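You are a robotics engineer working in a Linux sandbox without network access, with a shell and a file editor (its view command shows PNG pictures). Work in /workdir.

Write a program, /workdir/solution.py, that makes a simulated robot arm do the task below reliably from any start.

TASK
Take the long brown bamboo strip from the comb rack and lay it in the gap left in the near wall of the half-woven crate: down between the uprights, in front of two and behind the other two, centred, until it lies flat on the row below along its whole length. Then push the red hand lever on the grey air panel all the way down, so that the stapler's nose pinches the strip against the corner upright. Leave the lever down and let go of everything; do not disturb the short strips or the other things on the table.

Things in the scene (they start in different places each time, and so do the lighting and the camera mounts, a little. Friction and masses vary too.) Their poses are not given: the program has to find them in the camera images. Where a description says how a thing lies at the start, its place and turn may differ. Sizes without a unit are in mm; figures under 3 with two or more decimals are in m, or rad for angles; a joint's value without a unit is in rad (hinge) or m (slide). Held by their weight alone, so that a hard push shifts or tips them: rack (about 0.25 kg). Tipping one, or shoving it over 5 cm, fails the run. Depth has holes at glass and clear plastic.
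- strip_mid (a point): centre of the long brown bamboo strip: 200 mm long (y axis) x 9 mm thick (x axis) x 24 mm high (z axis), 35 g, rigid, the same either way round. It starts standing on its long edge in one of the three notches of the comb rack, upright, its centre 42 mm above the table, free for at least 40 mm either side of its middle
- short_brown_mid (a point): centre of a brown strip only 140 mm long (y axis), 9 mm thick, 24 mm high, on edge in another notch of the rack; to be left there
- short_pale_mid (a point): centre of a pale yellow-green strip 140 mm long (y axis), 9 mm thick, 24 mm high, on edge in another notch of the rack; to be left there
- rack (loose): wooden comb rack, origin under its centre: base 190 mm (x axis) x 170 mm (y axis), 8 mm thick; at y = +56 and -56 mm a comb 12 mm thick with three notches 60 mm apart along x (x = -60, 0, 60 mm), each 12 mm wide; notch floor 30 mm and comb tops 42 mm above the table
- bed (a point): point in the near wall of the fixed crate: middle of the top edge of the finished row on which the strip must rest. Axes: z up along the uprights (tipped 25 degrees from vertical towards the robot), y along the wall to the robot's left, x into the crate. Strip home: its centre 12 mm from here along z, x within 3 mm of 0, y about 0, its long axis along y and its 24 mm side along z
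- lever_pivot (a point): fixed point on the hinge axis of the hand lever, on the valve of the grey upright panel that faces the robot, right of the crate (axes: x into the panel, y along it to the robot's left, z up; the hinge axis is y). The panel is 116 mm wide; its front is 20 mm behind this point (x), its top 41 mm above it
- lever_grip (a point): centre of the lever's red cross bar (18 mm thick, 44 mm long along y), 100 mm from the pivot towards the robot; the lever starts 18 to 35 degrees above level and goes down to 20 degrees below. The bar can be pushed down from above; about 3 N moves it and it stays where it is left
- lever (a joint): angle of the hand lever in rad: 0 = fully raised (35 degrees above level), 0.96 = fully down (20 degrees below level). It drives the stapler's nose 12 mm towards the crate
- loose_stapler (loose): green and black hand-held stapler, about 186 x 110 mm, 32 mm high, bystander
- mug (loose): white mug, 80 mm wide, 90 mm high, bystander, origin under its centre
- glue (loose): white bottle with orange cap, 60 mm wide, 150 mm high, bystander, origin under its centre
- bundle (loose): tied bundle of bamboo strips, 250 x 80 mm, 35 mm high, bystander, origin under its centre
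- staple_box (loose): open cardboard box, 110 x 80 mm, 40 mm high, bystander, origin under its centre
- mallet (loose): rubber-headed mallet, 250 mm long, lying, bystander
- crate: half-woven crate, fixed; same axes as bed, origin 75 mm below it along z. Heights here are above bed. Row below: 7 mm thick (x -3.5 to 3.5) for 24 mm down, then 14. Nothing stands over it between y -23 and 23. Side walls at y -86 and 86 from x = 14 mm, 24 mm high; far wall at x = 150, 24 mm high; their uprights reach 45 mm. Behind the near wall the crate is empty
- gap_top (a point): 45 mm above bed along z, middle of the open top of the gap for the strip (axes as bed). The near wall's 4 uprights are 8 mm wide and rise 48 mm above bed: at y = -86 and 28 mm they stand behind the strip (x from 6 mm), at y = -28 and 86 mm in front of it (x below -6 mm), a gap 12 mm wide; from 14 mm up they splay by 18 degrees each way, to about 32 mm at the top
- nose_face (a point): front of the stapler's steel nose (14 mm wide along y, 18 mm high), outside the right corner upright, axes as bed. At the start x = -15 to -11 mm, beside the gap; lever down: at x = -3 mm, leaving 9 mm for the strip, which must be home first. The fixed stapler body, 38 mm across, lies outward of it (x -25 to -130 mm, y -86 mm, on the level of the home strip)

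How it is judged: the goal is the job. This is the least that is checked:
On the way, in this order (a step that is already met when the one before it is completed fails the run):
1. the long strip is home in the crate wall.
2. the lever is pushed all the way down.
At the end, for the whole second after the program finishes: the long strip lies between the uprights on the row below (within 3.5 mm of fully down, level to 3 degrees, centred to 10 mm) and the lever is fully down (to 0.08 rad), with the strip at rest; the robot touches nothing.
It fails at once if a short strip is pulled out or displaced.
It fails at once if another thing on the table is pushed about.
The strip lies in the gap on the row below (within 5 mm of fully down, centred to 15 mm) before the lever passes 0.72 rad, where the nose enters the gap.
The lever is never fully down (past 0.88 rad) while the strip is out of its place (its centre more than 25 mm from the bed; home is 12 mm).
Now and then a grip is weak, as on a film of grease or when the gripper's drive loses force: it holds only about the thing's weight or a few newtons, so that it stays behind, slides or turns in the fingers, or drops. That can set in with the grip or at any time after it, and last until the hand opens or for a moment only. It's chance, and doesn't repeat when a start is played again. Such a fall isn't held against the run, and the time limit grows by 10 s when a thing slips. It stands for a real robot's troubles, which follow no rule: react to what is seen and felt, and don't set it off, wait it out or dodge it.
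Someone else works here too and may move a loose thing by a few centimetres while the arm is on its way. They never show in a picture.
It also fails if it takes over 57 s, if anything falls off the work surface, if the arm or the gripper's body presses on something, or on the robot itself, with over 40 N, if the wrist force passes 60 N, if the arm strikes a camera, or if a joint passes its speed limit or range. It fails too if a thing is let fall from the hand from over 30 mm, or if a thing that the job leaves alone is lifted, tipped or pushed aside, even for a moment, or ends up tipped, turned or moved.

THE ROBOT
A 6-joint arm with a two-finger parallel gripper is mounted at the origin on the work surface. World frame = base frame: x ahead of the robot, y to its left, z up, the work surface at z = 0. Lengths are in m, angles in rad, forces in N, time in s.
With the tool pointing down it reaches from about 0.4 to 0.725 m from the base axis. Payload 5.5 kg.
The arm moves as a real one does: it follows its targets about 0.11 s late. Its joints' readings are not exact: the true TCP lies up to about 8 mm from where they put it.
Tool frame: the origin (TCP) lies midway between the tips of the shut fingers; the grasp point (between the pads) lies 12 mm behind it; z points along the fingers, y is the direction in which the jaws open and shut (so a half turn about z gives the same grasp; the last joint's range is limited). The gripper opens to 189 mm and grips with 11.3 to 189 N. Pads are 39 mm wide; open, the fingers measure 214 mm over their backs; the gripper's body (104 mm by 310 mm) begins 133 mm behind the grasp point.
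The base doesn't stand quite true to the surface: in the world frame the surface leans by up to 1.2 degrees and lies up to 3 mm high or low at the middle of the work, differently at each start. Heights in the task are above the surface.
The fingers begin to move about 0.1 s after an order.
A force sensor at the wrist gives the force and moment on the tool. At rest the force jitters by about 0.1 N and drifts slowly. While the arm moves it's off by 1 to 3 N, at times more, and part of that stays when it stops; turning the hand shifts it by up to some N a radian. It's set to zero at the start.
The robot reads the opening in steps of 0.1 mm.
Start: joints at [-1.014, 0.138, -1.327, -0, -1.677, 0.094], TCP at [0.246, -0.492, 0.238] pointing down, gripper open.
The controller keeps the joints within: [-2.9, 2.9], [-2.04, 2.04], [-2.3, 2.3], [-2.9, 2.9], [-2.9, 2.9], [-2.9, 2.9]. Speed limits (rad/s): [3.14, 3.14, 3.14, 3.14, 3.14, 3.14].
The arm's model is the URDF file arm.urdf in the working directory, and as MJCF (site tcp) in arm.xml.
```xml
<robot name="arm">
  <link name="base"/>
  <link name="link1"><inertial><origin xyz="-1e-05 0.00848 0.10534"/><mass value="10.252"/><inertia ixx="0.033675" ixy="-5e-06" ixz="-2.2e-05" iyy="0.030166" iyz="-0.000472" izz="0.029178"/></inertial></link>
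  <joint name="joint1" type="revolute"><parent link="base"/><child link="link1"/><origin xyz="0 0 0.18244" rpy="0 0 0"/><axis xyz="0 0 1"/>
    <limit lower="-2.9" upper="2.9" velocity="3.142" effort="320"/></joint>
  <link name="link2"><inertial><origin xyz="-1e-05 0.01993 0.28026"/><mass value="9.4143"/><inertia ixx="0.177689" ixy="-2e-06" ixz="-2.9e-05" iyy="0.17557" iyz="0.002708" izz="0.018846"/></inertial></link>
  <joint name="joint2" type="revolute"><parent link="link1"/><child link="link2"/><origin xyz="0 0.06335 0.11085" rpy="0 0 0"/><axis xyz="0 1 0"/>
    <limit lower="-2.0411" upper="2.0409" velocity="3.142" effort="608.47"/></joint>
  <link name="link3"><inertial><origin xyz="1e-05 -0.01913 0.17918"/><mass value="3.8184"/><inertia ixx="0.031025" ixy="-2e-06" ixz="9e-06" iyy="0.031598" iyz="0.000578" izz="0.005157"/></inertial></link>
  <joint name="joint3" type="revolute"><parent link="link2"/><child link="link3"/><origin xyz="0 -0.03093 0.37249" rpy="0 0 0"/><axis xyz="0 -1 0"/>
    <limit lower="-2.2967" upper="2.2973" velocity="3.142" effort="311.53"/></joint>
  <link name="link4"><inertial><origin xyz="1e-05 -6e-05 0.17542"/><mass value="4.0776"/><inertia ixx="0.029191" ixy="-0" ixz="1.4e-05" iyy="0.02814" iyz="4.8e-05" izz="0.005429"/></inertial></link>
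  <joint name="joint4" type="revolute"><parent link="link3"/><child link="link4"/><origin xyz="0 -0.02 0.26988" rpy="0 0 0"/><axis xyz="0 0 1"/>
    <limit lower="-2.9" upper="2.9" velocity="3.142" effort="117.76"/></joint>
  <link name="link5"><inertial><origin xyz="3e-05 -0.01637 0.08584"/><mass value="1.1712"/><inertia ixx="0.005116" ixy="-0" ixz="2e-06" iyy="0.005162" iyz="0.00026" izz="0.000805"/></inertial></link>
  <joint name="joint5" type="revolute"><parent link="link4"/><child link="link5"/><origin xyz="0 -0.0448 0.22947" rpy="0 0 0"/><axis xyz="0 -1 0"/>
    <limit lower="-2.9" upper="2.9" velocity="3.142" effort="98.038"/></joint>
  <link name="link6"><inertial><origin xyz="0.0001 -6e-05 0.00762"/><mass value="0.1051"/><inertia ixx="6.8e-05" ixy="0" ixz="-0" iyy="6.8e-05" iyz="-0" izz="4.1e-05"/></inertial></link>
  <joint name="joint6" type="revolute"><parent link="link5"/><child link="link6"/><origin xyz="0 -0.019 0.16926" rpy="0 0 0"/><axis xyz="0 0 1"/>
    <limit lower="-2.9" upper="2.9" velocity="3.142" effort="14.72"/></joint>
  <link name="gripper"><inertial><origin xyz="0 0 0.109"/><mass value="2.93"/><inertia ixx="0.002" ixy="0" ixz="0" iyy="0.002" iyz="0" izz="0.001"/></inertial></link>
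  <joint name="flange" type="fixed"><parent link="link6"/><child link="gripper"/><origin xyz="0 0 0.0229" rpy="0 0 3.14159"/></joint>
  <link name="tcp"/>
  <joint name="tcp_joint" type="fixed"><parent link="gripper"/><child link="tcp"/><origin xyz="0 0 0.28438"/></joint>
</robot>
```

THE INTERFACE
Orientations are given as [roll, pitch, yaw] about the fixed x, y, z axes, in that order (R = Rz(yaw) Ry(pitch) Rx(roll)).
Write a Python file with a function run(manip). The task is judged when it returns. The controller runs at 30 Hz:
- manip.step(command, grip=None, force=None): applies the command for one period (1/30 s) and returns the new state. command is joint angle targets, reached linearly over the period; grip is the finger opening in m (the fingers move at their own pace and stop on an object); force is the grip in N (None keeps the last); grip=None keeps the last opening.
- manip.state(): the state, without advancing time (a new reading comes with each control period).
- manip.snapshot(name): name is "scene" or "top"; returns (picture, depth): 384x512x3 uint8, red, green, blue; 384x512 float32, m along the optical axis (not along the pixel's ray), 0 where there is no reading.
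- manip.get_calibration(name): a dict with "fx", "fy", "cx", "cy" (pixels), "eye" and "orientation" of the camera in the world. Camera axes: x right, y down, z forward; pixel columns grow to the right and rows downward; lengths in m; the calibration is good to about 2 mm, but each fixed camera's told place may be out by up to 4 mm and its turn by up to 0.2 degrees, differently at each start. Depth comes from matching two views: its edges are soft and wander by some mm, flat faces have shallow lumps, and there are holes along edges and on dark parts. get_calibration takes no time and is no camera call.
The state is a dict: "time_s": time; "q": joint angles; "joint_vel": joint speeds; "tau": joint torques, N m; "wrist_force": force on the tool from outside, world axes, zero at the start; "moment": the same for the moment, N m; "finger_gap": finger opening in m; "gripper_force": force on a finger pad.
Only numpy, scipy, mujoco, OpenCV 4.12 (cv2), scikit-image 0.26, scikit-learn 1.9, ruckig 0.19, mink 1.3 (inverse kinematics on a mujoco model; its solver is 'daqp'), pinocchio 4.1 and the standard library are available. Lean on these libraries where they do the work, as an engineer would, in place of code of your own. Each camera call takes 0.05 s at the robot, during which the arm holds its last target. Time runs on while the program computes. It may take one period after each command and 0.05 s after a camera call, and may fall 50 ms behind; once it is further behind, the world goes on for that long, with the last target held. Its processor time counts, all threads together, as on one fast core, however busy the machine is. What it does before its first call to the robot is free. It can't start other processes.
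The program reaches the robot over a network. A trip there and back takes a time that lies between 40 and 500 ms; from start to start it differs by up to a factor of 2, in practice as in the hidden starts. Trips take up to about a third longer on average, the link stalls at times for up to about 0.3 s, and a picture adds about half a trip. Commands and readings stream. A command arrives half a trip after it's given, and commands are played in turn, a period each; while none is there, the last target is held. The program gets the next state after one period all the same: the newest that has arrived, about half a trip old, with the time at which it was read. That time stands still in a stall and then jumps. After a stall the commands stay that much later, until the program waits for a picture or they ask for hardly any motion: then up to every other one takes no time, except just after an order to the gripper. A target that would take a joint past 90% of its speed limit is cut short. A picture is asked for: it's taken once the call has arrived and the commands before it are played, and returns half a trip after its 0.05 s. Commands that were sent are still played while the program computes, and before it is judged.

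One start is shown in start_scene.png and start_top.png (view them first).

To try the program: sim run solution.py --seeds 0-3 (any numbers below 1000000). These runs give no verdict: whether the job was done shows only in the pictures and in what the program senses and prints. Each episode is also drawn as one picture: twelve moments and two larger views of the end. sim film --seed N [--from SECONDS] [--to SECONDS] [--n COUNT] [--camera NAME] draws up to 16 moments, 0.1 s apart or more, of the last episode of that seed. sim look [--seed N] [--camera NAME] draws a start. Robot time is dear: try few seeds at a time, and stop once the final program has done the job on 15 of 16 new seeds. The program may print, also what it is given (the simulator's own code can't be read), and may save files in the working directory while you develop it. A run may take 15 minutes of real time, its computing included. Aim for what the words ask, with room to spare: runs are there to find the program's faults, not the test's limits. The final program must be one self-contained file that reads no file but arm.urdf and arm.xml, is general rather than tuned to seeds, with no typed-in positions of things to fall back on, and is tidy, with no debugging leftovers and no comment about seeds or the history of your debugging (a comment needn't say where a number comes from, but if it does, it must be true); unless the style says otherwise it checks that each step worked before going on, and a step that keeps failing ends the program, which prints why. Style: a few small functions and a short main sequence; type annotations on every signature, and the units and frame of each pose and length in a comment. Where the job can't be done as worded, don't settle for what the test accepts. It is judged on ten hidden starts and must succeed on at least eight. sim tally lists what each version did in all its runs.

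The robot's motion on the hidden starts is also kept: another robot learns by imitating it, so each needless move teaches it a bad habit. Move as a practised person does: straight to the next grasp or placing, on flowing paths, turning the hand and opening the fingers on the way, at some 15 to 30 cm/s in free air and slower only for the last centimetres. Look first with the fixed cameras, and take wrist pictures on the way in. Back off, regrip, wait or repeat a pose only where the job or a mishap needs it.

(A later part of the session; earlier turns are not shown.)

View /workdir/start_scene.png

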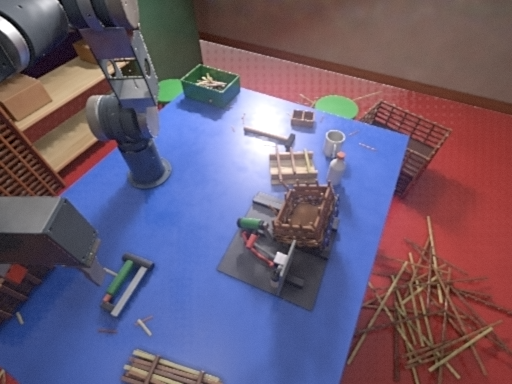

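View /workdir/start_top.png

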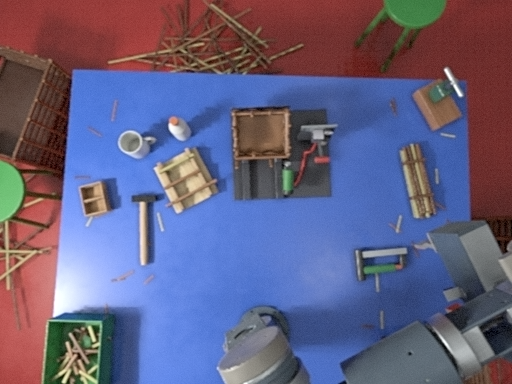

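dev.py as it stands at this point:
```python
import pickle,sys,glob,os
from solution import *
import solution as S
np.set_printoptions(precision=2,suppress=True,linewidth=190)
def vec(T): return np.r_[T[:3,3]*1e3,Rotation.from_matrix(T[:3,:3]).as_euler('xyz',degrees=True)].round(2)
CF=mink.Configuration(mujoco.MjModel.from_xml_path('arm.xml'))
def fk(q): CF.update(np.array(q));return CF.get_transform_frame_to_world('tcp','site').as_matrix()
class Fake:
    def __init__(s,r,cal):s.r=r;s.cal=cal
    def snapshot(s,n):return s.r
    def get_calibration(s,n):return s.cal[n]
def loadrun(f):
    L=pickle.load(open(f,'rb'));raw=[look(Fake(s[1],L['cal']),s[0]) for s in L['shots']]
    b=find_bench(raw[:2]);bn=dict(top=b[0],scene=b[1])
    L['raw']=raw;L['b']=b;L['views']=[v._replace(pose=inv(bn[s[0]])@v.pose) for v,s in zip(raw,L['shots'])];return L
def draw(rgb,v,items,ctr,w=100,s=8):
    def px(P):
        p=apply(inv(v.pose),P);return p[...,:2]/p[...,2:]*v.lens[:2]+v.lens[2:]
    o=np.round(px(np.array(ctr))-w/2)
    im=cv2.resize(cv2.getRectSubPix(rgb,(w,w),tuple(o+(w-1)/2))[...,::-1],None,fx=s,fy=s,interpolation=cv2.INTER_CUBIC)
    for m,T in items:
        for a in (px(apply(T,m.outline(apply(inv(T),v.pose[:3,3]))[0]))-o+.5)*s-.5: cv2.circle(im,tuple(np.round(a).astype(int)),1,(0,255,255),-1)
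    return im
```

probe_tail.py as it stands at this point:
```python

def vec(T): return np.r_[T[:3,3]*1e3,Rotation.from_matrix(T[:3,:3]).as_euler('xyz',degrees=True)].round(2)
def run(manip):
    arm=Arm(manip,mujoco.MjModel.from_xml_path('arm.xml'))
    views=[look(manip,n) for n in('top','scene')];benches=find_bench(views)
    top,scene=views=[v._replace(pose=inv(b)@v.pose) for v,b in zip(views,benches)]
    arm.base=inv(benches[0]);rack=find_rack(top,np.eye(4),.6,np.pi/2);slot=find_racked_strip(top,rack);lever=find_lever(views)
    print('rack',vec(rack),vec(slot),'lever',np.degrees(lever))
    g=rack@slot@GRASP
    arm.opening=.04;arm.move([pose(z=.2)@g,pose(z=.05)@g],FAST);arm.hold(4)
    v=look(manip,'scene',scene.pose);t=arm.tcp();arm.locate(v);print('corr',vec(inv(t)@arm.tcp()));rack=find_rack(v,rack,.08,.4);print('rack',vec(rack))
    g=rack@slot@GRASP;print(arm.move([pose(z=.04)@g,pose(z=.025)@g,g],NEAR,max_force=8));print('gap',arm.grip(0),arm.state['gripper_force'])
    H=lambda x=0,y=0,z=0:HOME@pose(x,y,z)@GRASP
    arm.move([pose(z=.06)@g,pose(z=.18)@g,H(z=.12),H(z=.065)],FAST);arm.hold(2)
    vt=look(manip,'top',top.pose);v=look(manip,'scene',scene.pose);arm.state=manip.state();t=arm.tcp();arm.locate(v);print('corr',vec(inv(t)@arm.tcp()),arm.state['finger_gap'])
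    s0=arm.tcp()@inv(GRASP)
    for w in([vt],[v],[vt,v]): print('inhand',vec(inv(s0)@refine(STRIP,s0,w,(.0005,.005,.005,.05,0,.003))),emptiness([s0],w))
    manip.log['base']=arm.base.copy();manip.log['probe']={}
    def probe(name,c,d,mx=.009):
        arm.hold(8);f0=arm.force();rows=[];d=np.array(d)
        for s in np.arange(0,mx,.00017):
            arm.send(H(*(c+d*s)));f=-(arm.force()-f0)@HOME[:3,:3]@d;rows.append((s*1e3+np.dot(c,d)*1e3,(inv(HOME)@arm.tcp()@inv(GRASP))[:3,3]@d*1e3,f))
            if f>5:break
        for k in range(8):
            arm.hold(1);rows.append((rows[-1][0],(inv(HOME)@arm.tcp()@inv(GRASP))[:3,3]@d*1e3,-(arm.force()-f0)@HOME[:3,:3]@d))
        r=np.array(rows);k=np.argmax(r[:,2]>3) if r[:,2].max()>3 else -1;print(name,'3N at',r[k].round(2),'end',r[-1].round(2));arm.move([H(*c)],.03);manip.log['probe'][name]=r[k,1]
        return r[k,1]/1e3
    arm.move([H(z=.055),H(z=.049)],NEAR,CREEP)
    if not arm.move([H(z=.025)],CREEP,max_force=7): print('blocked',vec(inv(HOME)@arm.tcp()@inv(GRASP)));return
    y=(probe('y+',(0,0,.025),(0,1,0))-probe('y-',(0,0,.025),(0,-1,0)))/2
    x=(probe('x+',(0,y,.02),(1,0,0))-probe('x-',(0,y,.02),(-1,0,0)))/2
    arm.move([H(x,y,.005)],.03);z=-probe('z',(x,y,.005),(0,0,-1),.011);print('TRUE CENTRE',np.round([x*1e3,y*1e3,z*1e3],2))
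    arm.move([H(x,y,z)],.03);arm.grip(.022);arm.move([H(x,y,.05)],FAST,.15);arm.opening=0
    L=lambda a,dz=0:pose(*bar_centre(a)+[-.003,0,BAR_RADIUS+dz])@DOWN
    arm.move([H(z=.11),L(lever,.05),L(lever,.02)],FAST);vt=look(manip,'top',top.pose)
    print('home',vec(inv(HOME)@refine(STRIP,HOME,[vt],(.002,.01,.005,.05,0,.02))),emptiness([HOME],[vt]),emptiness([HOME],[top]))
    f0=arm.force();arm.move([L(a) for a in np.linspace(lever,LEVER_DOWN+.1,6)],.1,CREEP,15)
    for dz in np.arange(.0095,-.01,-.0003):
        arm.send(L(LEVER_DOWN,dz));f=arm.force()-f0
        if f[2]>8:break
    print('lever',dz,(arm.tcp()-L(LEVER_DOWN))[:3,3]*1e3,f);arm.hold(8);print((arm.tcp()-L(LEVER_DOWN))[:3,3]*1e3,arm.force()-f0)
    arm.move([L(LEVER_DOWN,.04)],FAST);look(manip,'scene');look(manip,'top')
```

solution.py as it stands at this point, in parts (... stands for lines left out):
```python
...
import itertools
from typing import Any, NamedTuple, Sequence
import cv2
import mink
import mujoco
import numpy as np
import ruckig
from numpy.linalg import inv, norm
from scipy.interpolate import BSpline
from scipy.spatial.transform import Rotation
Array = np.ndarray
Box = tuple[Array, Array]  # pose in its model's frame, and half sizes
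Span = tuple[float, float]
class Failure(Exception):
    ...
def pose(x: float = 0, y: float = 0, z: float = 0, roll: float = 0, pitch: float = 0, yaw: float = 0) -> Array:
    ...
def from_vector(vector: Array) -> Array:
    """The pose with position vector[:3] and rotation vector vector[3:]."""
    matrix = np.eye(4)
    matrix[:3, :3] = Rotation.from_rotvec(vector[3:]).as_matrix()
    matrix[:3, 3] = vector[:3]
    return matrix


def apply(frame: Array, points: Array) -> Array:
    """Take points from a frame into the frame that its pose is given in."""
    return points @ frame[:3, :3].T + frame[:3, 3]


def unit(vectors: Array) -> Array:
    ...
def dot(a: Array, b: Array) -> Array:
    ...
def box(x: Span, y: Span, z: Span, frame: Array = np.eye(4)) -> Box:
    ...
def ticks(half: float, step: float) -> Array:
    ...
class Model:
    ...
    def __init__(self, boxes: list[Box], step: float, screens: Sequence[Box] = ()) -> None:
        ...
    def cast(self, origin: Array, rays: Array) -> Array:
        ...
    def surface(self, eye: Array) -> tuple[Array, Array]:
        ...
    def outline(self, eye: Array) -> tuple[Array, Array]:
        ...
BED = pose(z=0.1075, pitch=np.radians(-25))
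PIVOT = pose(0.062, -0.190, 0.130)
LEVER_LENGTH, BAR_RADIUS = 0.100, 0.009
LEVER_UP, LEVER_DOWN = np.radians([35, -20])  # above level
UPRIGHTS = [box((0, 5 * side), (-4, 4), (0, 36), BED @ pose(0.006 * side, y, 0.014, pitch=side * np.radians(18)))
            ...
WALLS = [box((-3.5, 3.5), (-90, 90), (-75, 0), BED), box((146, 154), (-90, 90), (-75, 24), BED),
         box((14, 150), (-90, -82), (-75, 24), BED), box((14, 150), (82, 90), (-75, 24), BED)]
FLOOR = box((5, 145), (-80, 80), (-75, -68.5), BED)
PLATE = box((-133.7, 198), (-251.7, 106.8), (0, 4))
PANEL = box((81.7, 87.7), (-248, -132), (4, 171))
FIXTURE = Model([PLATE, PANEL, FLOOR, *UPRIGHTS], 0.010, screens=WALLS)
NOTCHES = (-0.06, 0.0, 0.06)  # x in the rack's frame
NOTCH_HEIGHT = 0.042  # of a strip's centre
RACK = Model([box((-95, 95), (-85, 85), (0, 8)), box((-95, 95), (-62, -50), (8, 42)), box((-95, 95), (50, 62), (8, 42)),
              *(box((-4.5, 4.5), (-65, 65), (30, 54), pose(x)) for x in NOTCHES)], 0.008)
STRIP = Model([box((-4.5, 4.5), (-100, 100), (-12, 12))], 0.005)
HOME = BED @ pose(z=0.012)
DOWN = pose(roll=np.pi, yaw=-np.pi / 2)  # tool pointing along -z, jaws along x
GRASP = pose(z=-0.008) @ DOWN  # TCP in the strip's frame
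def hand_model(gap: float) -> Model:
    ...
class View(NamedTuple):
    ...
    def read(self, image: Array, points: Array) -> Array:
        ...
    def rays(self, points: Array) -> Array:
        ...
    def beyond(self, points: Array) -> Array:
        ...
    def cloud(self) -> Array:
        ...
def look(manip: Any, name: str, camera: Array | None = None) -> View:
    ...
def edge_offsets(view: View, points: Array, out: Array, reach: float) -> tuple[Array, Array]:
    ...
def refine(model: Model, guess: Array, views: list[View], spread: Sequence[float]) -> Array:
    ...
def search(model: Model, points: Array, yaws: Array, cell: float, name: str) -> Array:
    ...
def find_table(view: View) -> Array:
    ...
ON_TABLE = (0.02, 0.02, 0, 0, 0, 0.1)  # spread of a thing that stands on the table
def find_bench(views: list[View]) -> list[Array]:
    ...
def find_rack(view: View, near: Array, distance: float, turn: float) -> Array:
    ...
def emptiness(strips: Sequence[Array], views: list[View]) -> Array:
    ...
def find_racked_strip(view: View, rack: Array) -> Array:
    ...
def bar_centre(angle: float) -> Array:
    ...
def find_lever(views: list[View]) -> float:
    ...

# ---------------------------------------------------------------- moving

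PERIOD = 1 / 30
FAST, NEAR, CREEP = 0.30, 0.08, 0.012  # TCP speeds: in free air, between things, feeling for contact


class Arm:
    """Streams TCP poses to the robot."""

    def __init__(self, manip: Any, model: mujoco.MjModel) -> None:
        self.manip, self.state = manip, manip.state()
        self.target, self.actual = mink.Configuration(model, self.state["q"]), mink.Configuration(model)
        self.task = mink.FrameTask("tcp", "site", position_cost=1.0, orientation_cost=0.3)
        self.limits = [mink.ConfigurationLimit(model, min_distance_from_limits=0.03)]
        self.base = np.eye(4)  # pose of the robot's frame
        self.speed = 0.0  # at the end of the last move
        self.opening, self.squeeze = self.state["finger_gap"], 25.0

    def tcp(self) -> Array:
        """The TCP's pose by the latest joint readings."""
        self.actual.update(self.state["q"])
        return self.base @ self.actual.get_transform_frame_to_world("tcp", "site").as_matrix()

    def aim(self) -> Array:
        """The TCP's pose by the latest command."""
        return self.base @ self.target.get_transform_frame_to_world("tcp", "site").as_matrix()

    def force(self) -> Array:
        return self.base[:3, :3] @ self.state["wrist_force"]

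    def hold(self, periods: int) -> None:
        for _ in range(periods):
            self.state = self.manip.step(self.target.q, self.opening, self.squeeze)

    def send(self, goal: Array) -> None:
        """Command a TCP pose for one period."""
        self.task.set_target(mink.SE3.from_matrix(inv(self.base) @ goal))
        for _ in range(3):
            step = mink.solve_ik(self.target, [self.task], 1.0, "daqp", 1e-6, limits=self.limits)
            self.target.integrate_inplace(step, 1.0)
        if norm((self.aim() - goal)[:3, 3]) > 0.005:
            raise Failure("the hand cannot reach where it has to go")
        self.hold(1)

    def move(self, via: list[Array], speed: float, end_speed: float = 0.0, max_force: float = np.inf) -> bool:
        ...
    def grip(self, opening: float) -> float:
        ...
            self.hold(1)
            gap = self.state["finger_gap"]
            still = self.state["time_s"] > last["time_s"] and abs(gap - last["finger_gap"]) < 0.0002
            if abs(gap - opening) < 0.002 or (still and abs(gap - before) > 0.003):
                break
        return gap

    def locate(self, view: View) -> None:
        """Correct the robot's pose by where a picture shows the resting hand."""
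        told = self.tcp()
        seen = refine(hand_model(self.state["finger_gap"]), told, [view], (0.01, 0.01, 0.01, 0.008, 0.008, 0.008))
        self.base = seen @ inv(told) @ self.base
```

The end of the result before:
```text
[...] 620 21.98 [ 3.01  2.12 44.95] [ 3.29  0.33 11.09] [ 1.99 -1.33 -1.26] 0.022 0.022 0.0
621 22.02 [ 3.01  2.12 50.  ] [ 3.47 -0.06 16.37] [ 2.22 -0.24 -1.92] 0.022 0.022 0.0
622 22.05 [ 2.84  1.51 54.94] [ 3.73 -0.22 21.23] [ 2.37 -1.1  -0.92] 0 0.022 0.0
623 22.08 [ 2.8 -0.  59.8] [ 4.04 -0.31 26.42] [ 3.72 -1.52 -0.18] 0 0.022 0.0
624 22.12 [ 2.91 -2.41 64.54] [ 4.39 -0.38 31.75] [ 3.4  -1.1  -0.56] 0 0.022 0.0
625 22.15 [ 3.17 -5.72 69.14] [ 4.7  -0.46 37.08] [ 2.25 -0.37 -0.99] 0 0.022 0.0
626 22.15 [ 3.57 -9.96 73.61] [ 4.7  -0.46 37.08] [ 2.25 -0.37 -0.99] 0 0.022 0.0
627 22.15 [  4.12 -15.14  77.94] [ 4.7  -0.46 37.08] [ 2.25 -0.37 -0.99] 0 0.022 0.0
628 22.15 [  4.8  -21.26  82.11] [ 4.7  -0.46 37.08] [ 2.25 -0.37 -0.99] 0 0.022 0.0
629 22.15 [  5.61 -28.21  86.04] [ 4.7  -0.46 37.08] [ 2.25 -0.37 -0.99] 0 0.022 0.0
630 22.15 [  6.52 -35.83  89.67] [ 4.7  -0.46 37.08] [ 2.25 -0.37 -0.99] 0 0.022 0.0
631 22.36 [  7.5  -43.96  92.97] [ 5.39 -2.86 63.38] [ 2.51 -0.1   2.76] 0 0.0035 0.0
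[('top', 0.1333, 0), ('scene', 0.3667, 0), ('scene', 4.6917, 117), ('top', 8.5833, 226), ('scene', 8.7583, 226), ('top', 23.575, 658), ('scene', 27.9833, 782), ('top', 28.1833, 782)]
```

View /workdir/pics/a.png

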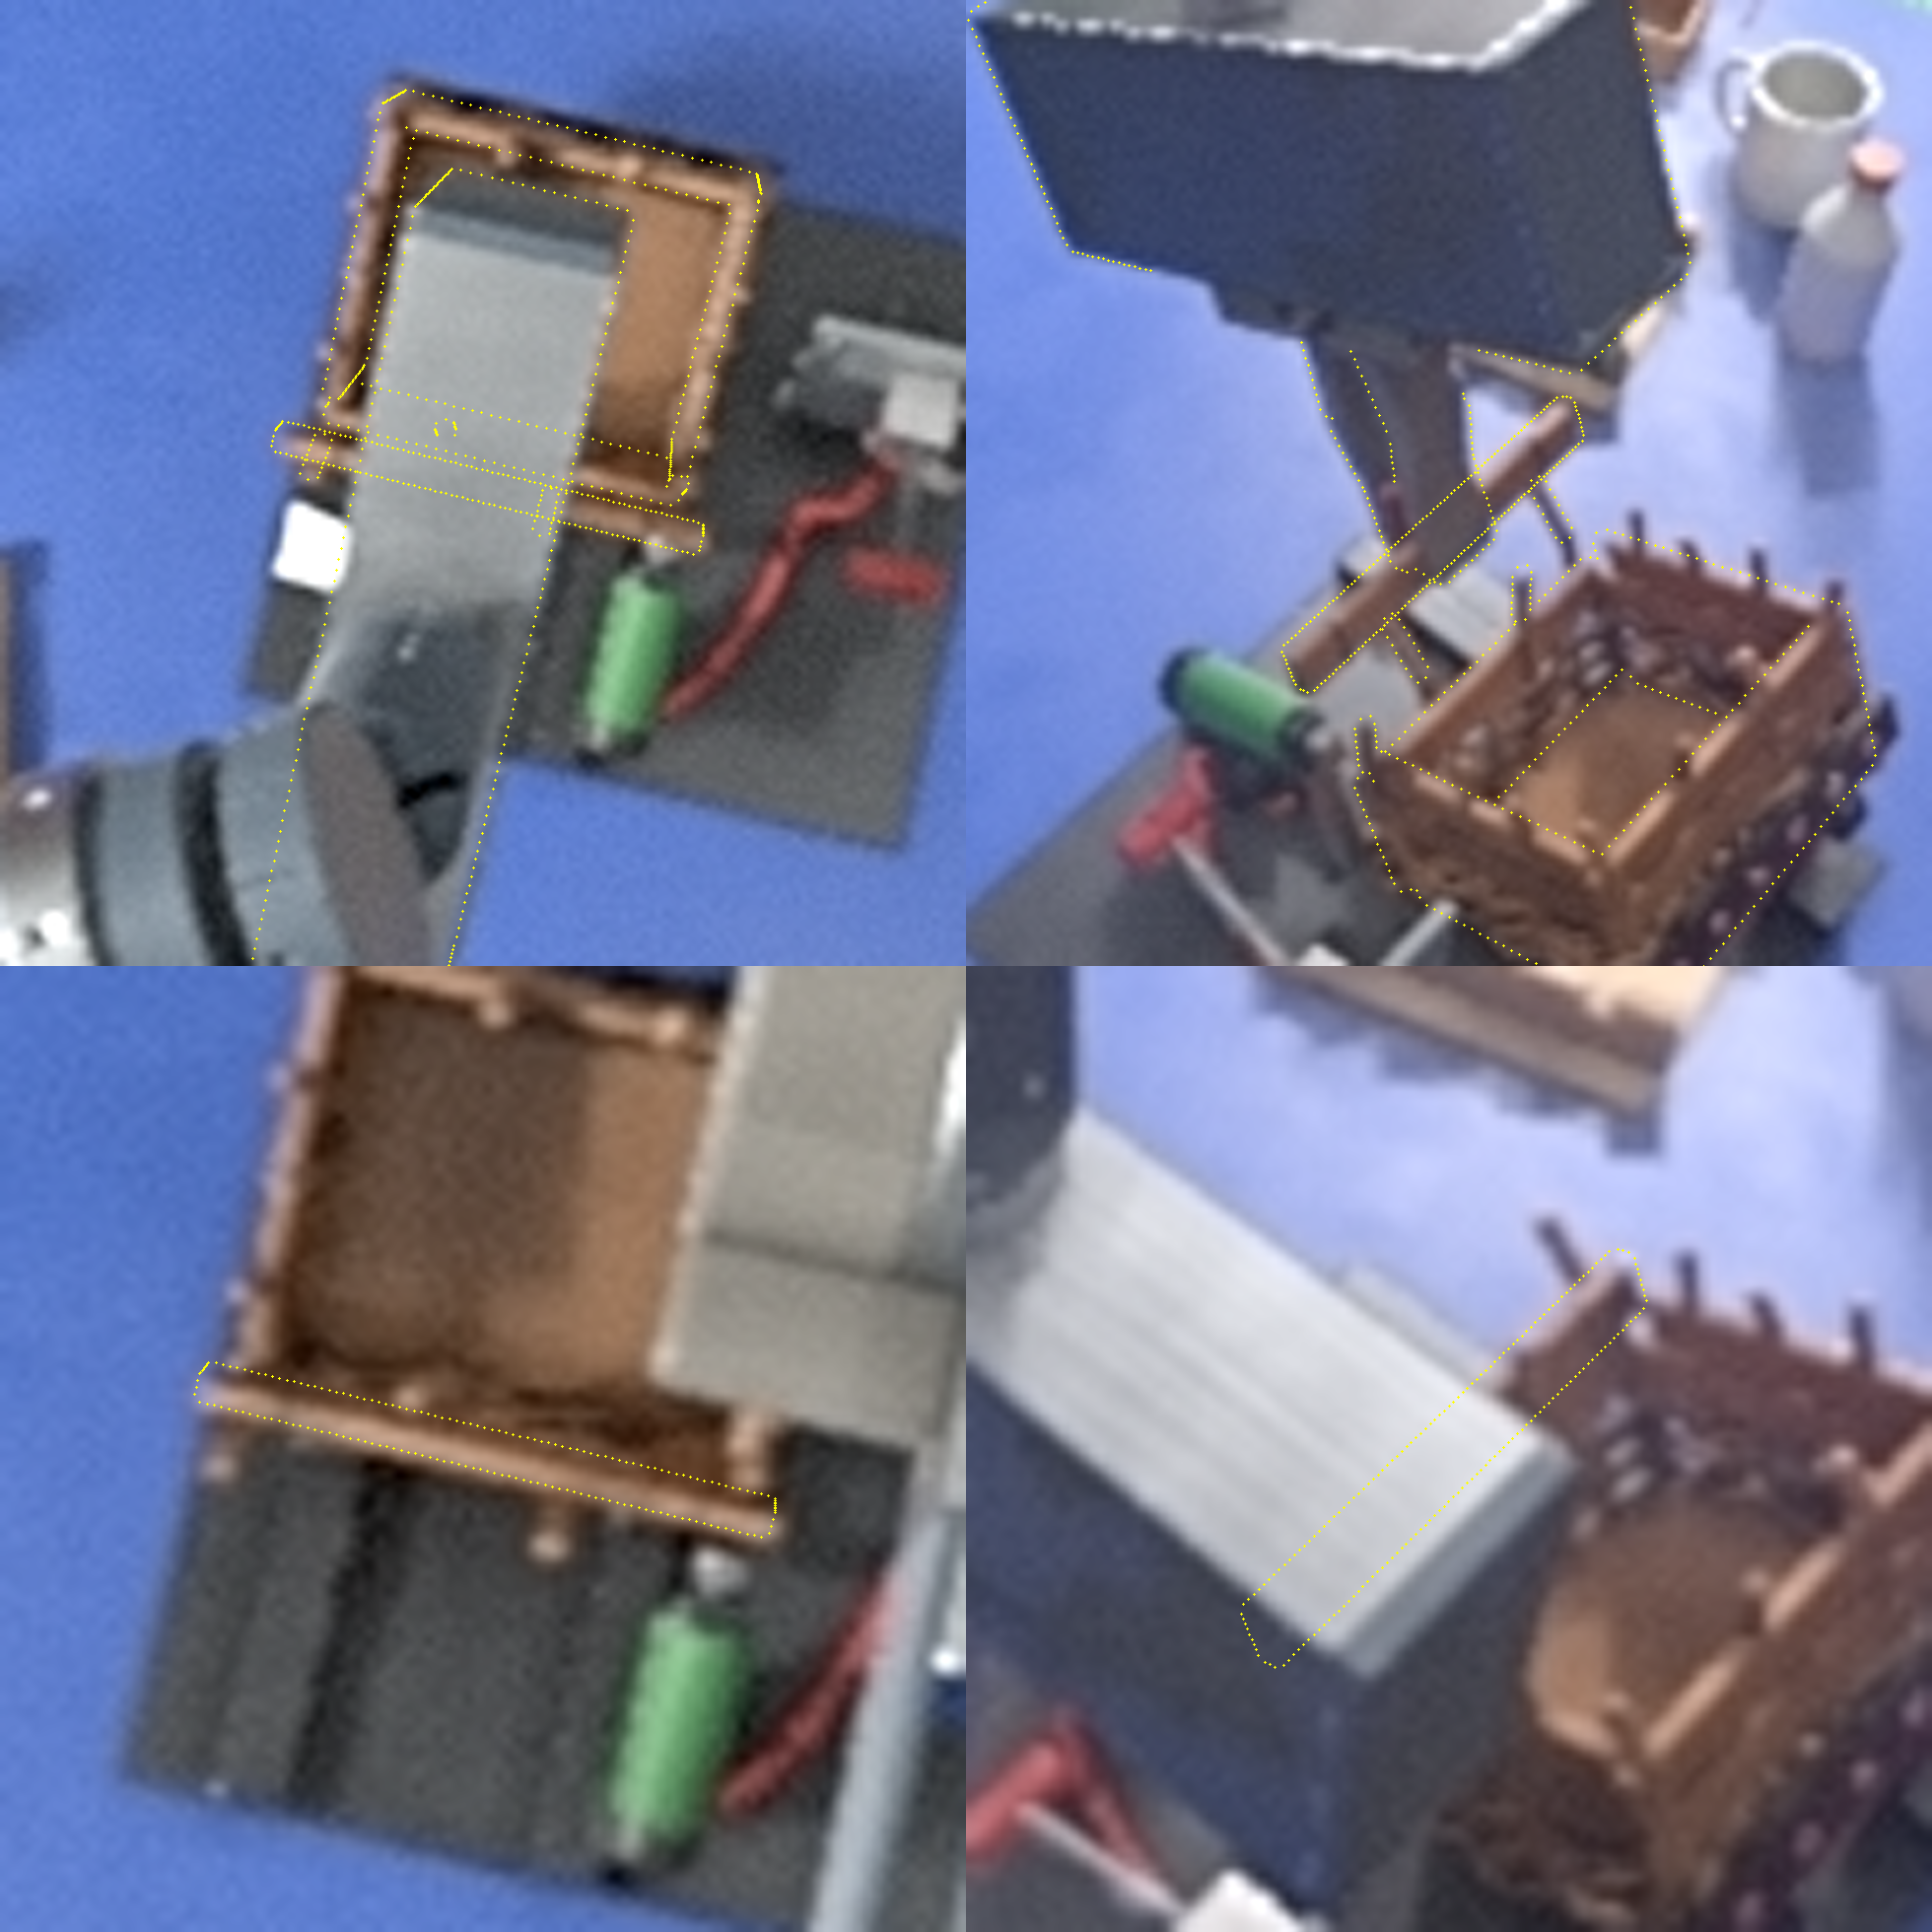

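```bash
cd /workdir; cat > t7.py <<'E'
from dev import *
from scipy.optimize import least_squares
from scipy.signal import lfilter
L=pickle.load(open(sys.argv[1],'rb'));St=L['steps']
cut=[0]+sorted({s[3] for s in L['shots']}-{0})
im=np.full((1200,1800,3),255,'u1')
for n,(a,b) in enumerate(zip(cut[:2],cut[1:3])):
    C=np.array([s[0] for s in St[a:b]]);t=np.array([s[3]['time_s'] for s in St[a:b]]);Q=np.array([s[3]['q'] for s in St[a:b]]);tc=t[0]+np.arange(len(C))/30
    ds=[least_squares(lambda d:np.interp(t-d[0],tc,C[:,j])-Q[:,j],[.2],diff_step=1e-2).x[0] for j in range(6)];print(np.round(ds,3)*1e3)
    for j in range(6):
        e=Q[:,j]-np.interp(t-np.median(ds),tc,C[:,j]);v=np.interp(t-np.median(ds),tc,np.gradient(C[:,j])*30)
        for y,c in((e*8000,(0,0,255)),(v*100,(255,0,0)),(v*0,(0,0,0))): cv2.polylines(im,[np.c_[n*900+(t-t[0])*220,j*200+100-y].astype('i4')],False,c)
cv2.imwrite('pics/a.png',im)
E
python3 t7.py data/probe_3769767.pkl
```

View /workdir/pics/a.png

```text
[ 223.  232.  240. 1440.  235.  223.]
[222. 211. 217. 208. 214. 210.]
```

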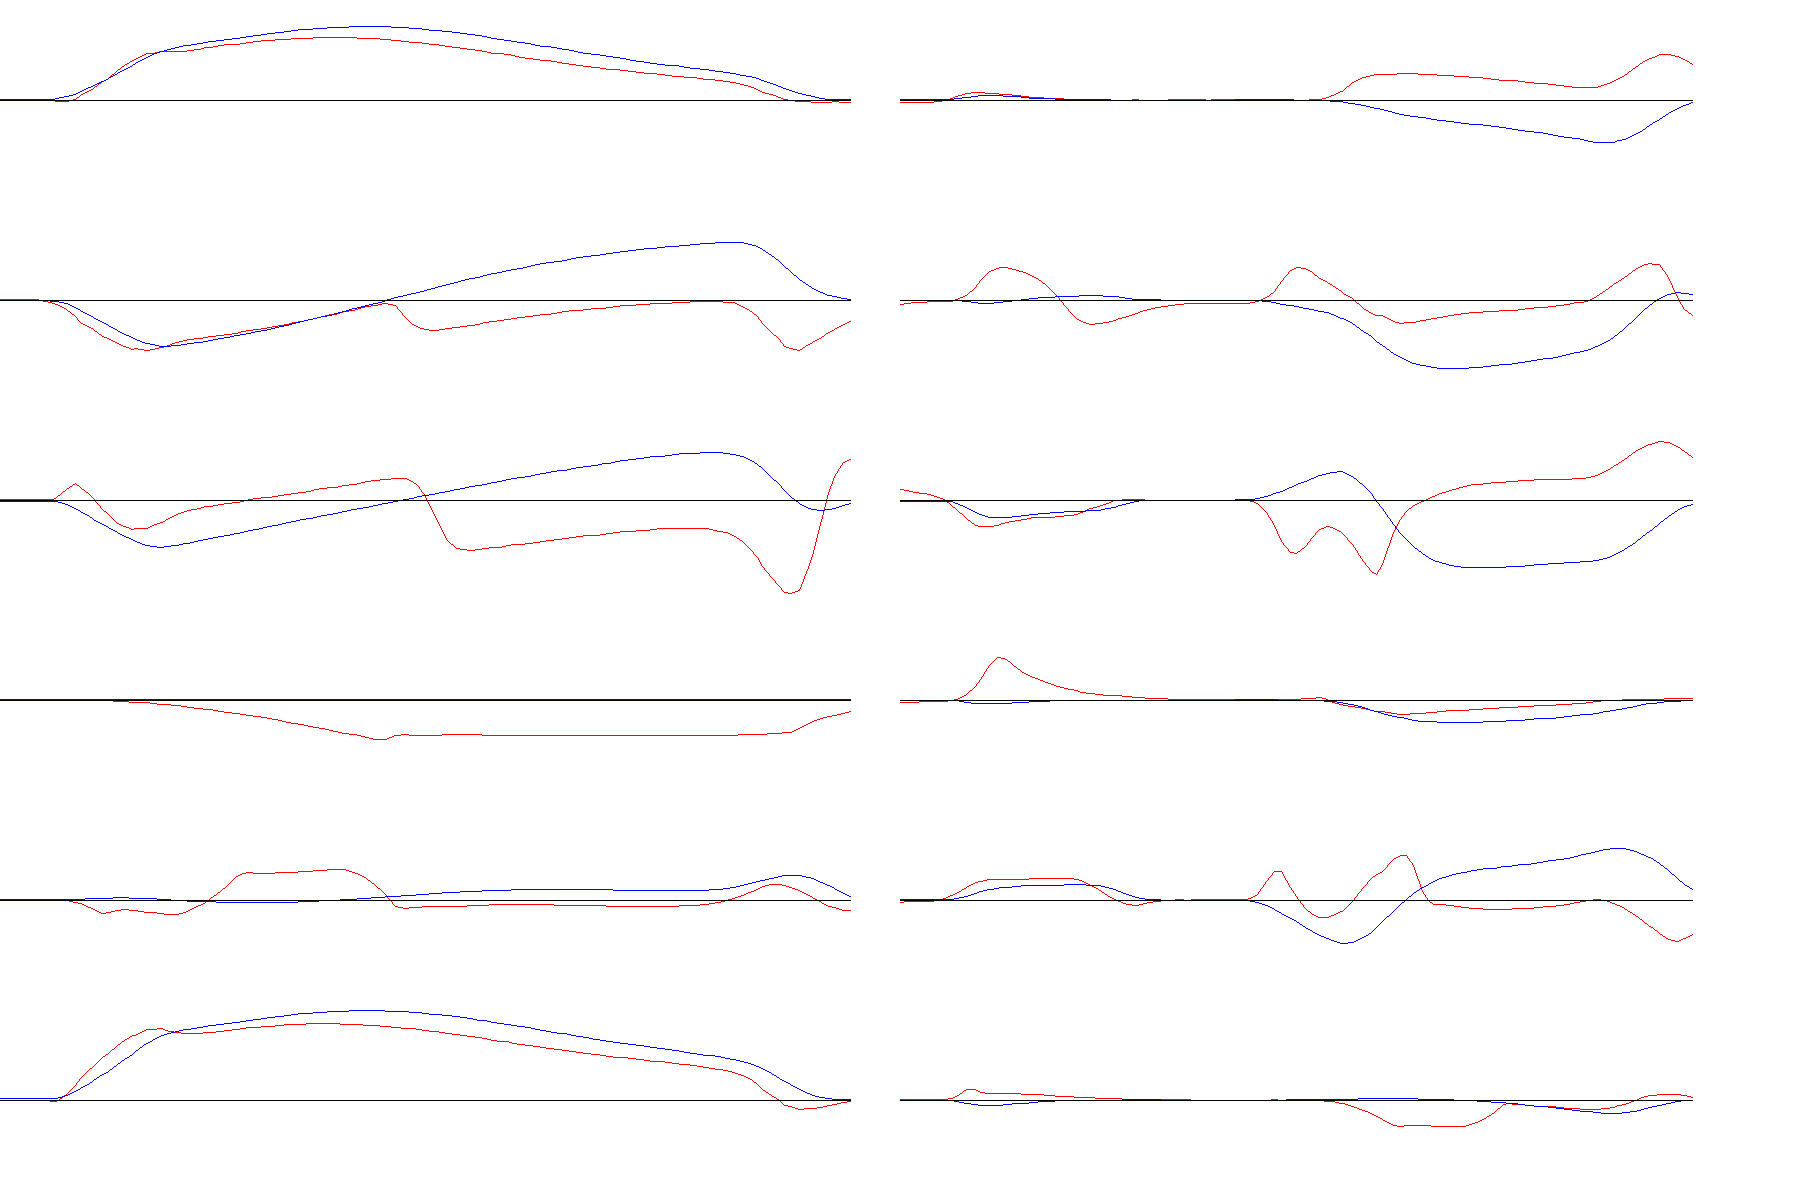

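```bash
cd /workdir; python3 - <<'E'
s=open('solution.py').read()
a=s.index('class Arm:');b=s.index('    def hold(self')
s=s[:a]+'''class Arm:
    """Streams TCP poses to the robot."""

    def __init__(self, manip: Any, model: mujoco.MjModel, base: Array) -> None:
        self.manip, self.state = manip, manip.state()
        self.target, self.actual = mink.Configuration(model, self.state["q"]), mink.Configuration(model)
        self.task = mink.FrameTask("tcp", "site", position_cost=1.0, orientation_cost=0.3)
        self.limits = [mink.ConfigurationLimit(model, min_distance_from_limits=0.03)]
        self.base = base  # pose of the robot's frame
        self.error = np.zeros(6)  # shift and turn from where the joints put the TCP to where it was last seen
        self.speed = 0.0  # at the end of the last move
        self.opening, self.squeeze = self.state["finger_gap"], 25.0

    def by_joints(self, joints: mink.Configuration) -> Array:
        return self.base @ joints.get_transform_frame_to_world("tcp", "site").as_matrix()

    def tcp(self) -> Array:
        """The TCP's pose by the latest joint readings."""
        self.actual.update(self.state["q"])
        return nudged(self.by_joints(self.actual), self.error)

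    def aim(self) -> Array:
        """The TCP's pose by the latest command."""
        return nudged(self.by_joints(self.target), self.error)

    def force(self) -> Array:
        return self.base[:3, :3] @ self.state["wrist_force"]

'''+s[b:]
s=s.replace("inv(self.base) @ goal))","inv(self.base) @ nudged(goal, -self.error)))")
s=s.replace('''def apply(frame''','''def nudged(frame: Array, vector: Array) -> Array:
    """A frame shifted by vector[:3] and turned about its origin by the rotation vector vector[3:], in outer axes."""
    matrix = from_vector(vector) @ frame
    matrix[:3, 3] = frame[:3, 3] + vector[:3]
    return matrix


def apply(frame''')
a=s.index('    def locate(self')
s=s[:a]+'''    def locate(self, cameras: dict[str, Array]) -> list[View]:
        """Take pictures of the resting hand, and measure in them how far the joint readings are off."""
        self.hold(3)
        views, from_tool = [], []
        for name, camera in cameras.items():
            views.append(look(self.manip, name, camera))
            self.state = self.manip.state()
            told = nudged(self.tcp(), -self.error)
            from_tool.append(views[-1]._replace(pose=inv(told) @ camera))
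        off = refine(hand_model(self.state["finger_gap"]), np.eye(4), from_tool, [0.01] * 3 + [0.006] * 3)
        self.error = np.r_[told[:3, :3] @ off[:3, 3], told[:3, :3] @ Rotation.from_matrix(off[:3, :3]).as_rotvec()]
        return views
'''
open('solution.py','w').write(s)
E
cat > probe_tail.py <<'E'

def vec(T): return np.r_[T[:3,3]*1e3,Rotation.from_matrix(T[:3,:3]).as_euler('xyz',degrees=True)].round(2)
def run(manip):
    model=mujoco.MjModel.from_xml_path('arm.xml')
    views=[look(manip,n) for n in('top','scene')];benches=find_bench(views)
    top,scene=views=[v._replace(pose=inv(b)@v.pose) for v,b in zip(views,benches)];cams=dict(top=top.pose,scene=scene.pose)
    arm=Arm(manip,model,inv(benches[0]));rack=find_rack(top,np.eye(4),.6,np.pi/2);slot=find_racked_strip(top,rack);lever=find_lever(views)
    print('rack',vec(rack),vec(slot),'lever',np.degrees(lever))
    g=rack@slot@GRASP
    arm.opening=.04;arm.move([pose(z=.2)@g,pose(z=.05)@g],FAST)
    v,=arm.locate(dict(scene=scene.pose));print('corr',arm.error*1e3);rack=find_rack(v,rack,.08,.4);print('rack',vec(rack),vec(find_racked_strip(v,rack)))
    g=rack@slot@GRASP;print(arm.move([pose(z=.04)@g,pose(z=.025)@g,g],NEAR,max_force=8));print('gap',arm.grip(0),arm.state['gripper_force'])
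    H=lambda x=0,y=0,z=0:HOME@pose(x,y,z)@GRASP
    arm.move([pose(z=.012)@g],.04,.04);arm.move([pose(z=.06)@g,pose(z=.18)@g,H(z=.12),H(z=.065)],FAST)
    vt,v=arm.locate(cams);print('corr',arm.error*1e3,arm.state['finger_gap'])
    s0=arm.tcp()@inv(GRASP)
    for w in([vt],[v],[vt,v]): print('inhand',vec(inv(s0)@refine(STRIP,s0,w,(.0005,.005,.005,.05,0,.003))),emptiness([s0],w)*1e3)
    manip.log['probe']={}
    if arm.state['finger_gap']<.005:return
    def probe(name,c,d,mx=.009,lim=3.5,v=.0002):
        arm.hold(8);d=np.array(d);rel=lambda:(inv(HOME)@arm.tcp()@inv(GRASP))[:3,3];ff=lambda:-(arm.force()-f0)@HOME[:3,:3]@d;tr=[]
        for s in np.arange(0,mx,v):
            arm.send(H(*(c+d*s)));tr.append(ff())
            if ff()>lim:break
        for k in range(6):arm.hold(1);tr.append(ff())
        r=rel()@d;print(name,rel()*1e3,np.round(tr[-12:],1));manip.log['probe'][name]=arm.state['q'];arm.move([H(*c)],.03)
        return r
    f0=arm.force();arm.move([H(z=.055),H(z=.049)],NEAR,CREEP)
    if not arm.move([H(z=.035)],CREEP,max_force=7): print('blocked',vec(inv(HOME)@arm.tcp()@inv(GRASP)));return
    y=(probe('y+',(0,0,.035),(0,1,0))-probe('y-',(0,0,.035),(0,-1,0)))/2
    arm.move([H(0,y,.007)],.025)
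    x=(probe('x+',(0,y,.007),(1,0,0))-probe('x-',(0,y,.007),(-1,0,0)))/2
    arm.squeeze=11.3;z=-probe('z',(x,y,.007),(0,0,-1),.013,4,.0004);print('TRUE CENTRE',np.round([x*1e3,y*1e3,z*1e3],2))
E
(cat solution.py probe_tail.py; echo "TAG='probe'"; cat rec_tail.py) > probe.py; sim run probe.py --seeds 1-5
```

```text
seed 1: ran (21.54 s, 0.43 s of it while the program computed)
  peaks (forces smoothed over 0.04 s; joint_speed as a share of its limit): {'wrist_N': 18.51, 'joint_speed': 0.38}
  printed:
    rack [-11.08 260.35   0.     0.    -0.   -12.56] [ 0.45 -4.94 42.    0.    0.   -0.18] lever 26.239847143030698
    corr [ 6.25  5.26  8.46  2.91 -5.88 -9.97]
    rack [ -8.01 262.77   0.     0.     0.   -13.53] [-61.11  18.55  42.    -0.    -0.     0.06]
    True
    gap 0.00891 24.997007846832275
    corr [  1.91   4.86   8.75   6.1   -8.13 -10.24] 0.00891
    inhand [-0.23 -8.81 -0.15 -0.68  0.    0.02] [9.93]
    inhand [-0.38 -0.88 -0.44 -0.07 -0.   -0.05] [5.17]
    inhand [-0.3  -2.91 -0.49 -0.47  0.    0.08] [6.01]
    y+ [-0.01  5.53 35.11] [0.9 0.8 1.1 2.2 3.  4.1 5.  6.3 7.3 7.9 8.3 9.2]
    y- [-0.02 -5.1  34.89] [-0.4 -0.6  1.8  2.5  2.8  4.7  6.1  7.6  8.5  9.2 10.4 11.1]
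    x+ [2.36 1.06 5.51] [ 0.2 -0.  -0.5 -0.   3.1  4.7  6.5  8.   9.3  9.7 11.  11.8]
    x- [-0.81 -0.84  7.94] [ 0.7  1.   0.4  0.3 -0.   3.9  5.1  7.8  8.6  9.5 10.3 10.3]
    z [-0.83 -1.61  4.93] [2.9 2.9 3.  2.8 3.4 4.3 4.3 4.2 4.  3.5 3.3 2.7]
    TRUE CENTRE [0.77 0.21 4.93]
    data/probe_3828193.pkl
seed 2: ran (23.91 s, 0.42 s of it while the program computed)
  peaks (forces smoothed over 0.04 s; joint_speed as a share of its limit): {'wrist_N': 24.6, 'joint_speed': 0.33}
  printed:
    rack [-155.36  374.52   -0.      0.     -0.     -9.56] [-59.86   3.04  42.     0.     0.     0.17] lever 21.30830842118051
    corr [ 12.08   5.14  10.14  13.16 -12.11 -10.57]
    rack [-155.1   375.06    0.      0.     -0.     -9.82] [-60.4    3.77  42.     0.     0.     0.27]
    True
    gap 0.00891 24.779987633228302
    corr [ 8.15  0.85 10.01  7.54 -9.08 -7.89] 0.00891
    inhand [-0.03 -1.49  2.51  0.25 -0.    0.03] [17.46]
    inhand [-0.22 -2.57  2.27  0.22 -0.    0.03] [6.24]
    inhand [-0.18 -1.64  2.23  0.11 -0.    0.03] [9.4]
    y+ [-1.26  5.7  33.93] [ 0.   0.  -0.3  1.5  3.   3.9  5.4  6.4  7.4  8.1  8.8  9.3]
    y- [ 1.7  -6.32 35.93] [1.1 1.7 2.3 2.5 3.2 4.1 4.3 4.5 1.1 1.8 1.7 2. ]
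    x+ [ 0.69 -1.33  5.2 ] [ 0.   2.6  0.7  0.5 -0.3  7.3  9.3 10.2 11.  11.8 12.2 12.6]
    x- [-2.5  -0.28  7.68] [-0.  -0.3  0.3  2.4  3.   3.8  5.2  6.9  7.4  8.   8.9  9.3]
    z [-0.09 -0.07 -3.12] [-0.2  0.2  0.   0.1  0.6 24.  22.9 23.  22.6 22.7 22.7 22.5]
    TRUE CENTRE [-0.91 -0.31 -3.12]
    data/probe_3666506.pkl
seed 3: ran (5.49 s, 0.33 s of it while the program computed)
  peaks (forces smoothed over 0.04 s; joint_speed as a share of its limit): {'wrist_N': 3.04, 'joint_speed': 0.33}
  printed:
    rack [-52.88 256.1    0.     0.     0.   -23.36] [ 0.11 -6.41 42.   -0.    0.    0.04] lever 27.22615488740073
    corr [  6.17  -2.45   8.85  11.71 -12.29  -6.73]
    Traceback (most recent call last):
      File "/workdir/probe.py", line 471, in run
        try:_run(r)
            ~~~~^^^
      File "/workdir/probe.py", line 433, in run
        v,=arm.locate(dict(scene=scene.pose));print('corr',arm.error*1e3);rack=find_rack(v,rack,.08,.4);print('rack',vec(rack),vec(find_racked_strip(v,rack)))
                                                                               ~~~~~~~~~^^^^^^^^^^^^^^^
      File "/workdir/probe.py", line 292, in find_rack
        rough = search(RACK, points, ticks(turn, np.radians(5)), 0.006, "rack")
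      File "/workdir/probe.py", line 258, in search
        raise Failure(f"the {name} is not in sight")
    program.Failure: the rack is not in sight
    
    data/probe_3588856.pkl
seed 4: ran (22.35 s, 0.43 s of it while the program computed)
  peaks (forces smoothed over 0.04 s; joint_speed as a share of its limit): {'wrist_N': 23.06, 'joint_speed': 0.42}
  printed:
    rack [-268.08  410.99    0.      0.      0.    -11.24] [-61.48   1.57  42.    -0.     0.     0.01] lever 30.185078120510845
    corr [ 3.5   3.48 -3.26 13.47 -8.68 -4.77]
    rack [-269.44  410.1     0.      0.      0.    -11.5 ] [-59.95   0.26  42.    -0.     0.    -0.03]
    True
    gap 0.00891 24.9783718585968
    corr [-0.22 -3.3  -1.62  8.95 -4.37 -9.16] 0.00891
    inhand [ 0.07 -0.11 -0.74 -1.59 -0.   -0.01] [34.56]
    inhand [-0.3  -3.85 -0.22  0.09 -0.    0.08] [7.33]
    inhand [ 0.11 -3.92  0.01  0.   -0.    0.02] [10.64]
    y+ [ 0.09  6.1  35.12] [ 0.2  0.1  1.4  2.3  3.4  3.9  5.9  7.2  8.3  9.  10.2 10.7]
    y- [ 0.54 -4.22 34.84] [-0.   0.1  1.3  2.2  3.2  4.4  5.4  6.4  7.5  8.1  8.5  8.7]
    x+ [0.92 1.18 5.08] [-0.5  0.5  0.6 -0.2 -0.   4.8 11.6 10.8 11.2 12.  12.2 12.1]
    x- [-2.28  1.36  7.72] [-0.2 -0.2 -0.2  0.8  2.3  3.5  5.   5.5  7.3  7.6  7.6  7.9]
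    z [-2.19  1.21  1.51] [ 2.3  2.3  2.7  2.2  2.7  5.5  5.6  6.3 22.3 21.9 22.  22. ]
    TRUE CENTRE [-0.68  0.94  1.51]
    data/probe_3773413.pkl
seed 5: ran (22.22 s, 0.42 s of it while the program computed)
  peaks (forces smoothed over 0.04 s; joint_speed as a share of its limit): {'wrist_N': 16.75, 'joint_speed': 0.41}
  printed:
    rack [-238.1   201.18    0.      0.      0.    -39.66] [-0.02  7.46 42.   -0.   -0.   -0.03] lever 20.81515454899549
    corr [  6.31   2.82   6.59   7.46  -9.63 -20.03]
    rack [-238.63  203.4     0.      0.      0.    -39.67] [-59.8   29.56  42.     0.     0.     0.1 ]
    True
    gap 0.00891 24.999983310699463
    corr [  3.21  -2.     7.24   6.62  -7.17 -12.24] 0.00891
    inhand [ 0.13  0.52  1.29  0.68 -0.    0.04] [11.5]
    inhand [-0.58  2.63  0.57 -0.1   0.    0.05] [3.55]
    inhand [-0.23  0.62  0.85 -0.16  0.    0.09] [4.37]
    y+ [-0.38  5.8  34.6 ] [-0.6 -0.4 -0.3  2.5  2.8  3.7  6.   6.9  7.7  8.6  9.5 10.1]
    y- [ 0.41 -4.75 35.33] [0.1 0.4 0.3 2.4 3.2 4.7 5.9 6.8 7.8 8.6 9.4 9.9]
    x+ [1.8  0.66 5.66] [ 0.6 -0.3 -0.7 -0.   3.1  4.   4.4  6.8  8.1  9.  10.2 10.7]
    x- [-1.33  0.44  7.69] [-0.6 -0.5 -0.1  1.7  2.8  3.9  3.9  5.   7.3  8.   8.8  9.1]
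    z [-1.32  0.56  1.5 ] [3.1 3.1 3.1 3.2 2.4 4.5 5.3 4.9 5.2 5.  4.7 4.5]
    TRUE CENTRE [0.23 0.53 1.5 ]
    data/probe_3708947.pkl
seed 1 drawn, picture: /workdir/pics/film_15_1.png
seed 2 drawn, picture: /workdir/pics/film_15_2.png
seed 3 drawn, picture: /workdir/pics/film_15_3.png
seed 4 drawn, picture: /workdir/pics/film_15_4.png
seed 5 drawn, picture: /workdir/pics/film_15_5.png
5 run
```

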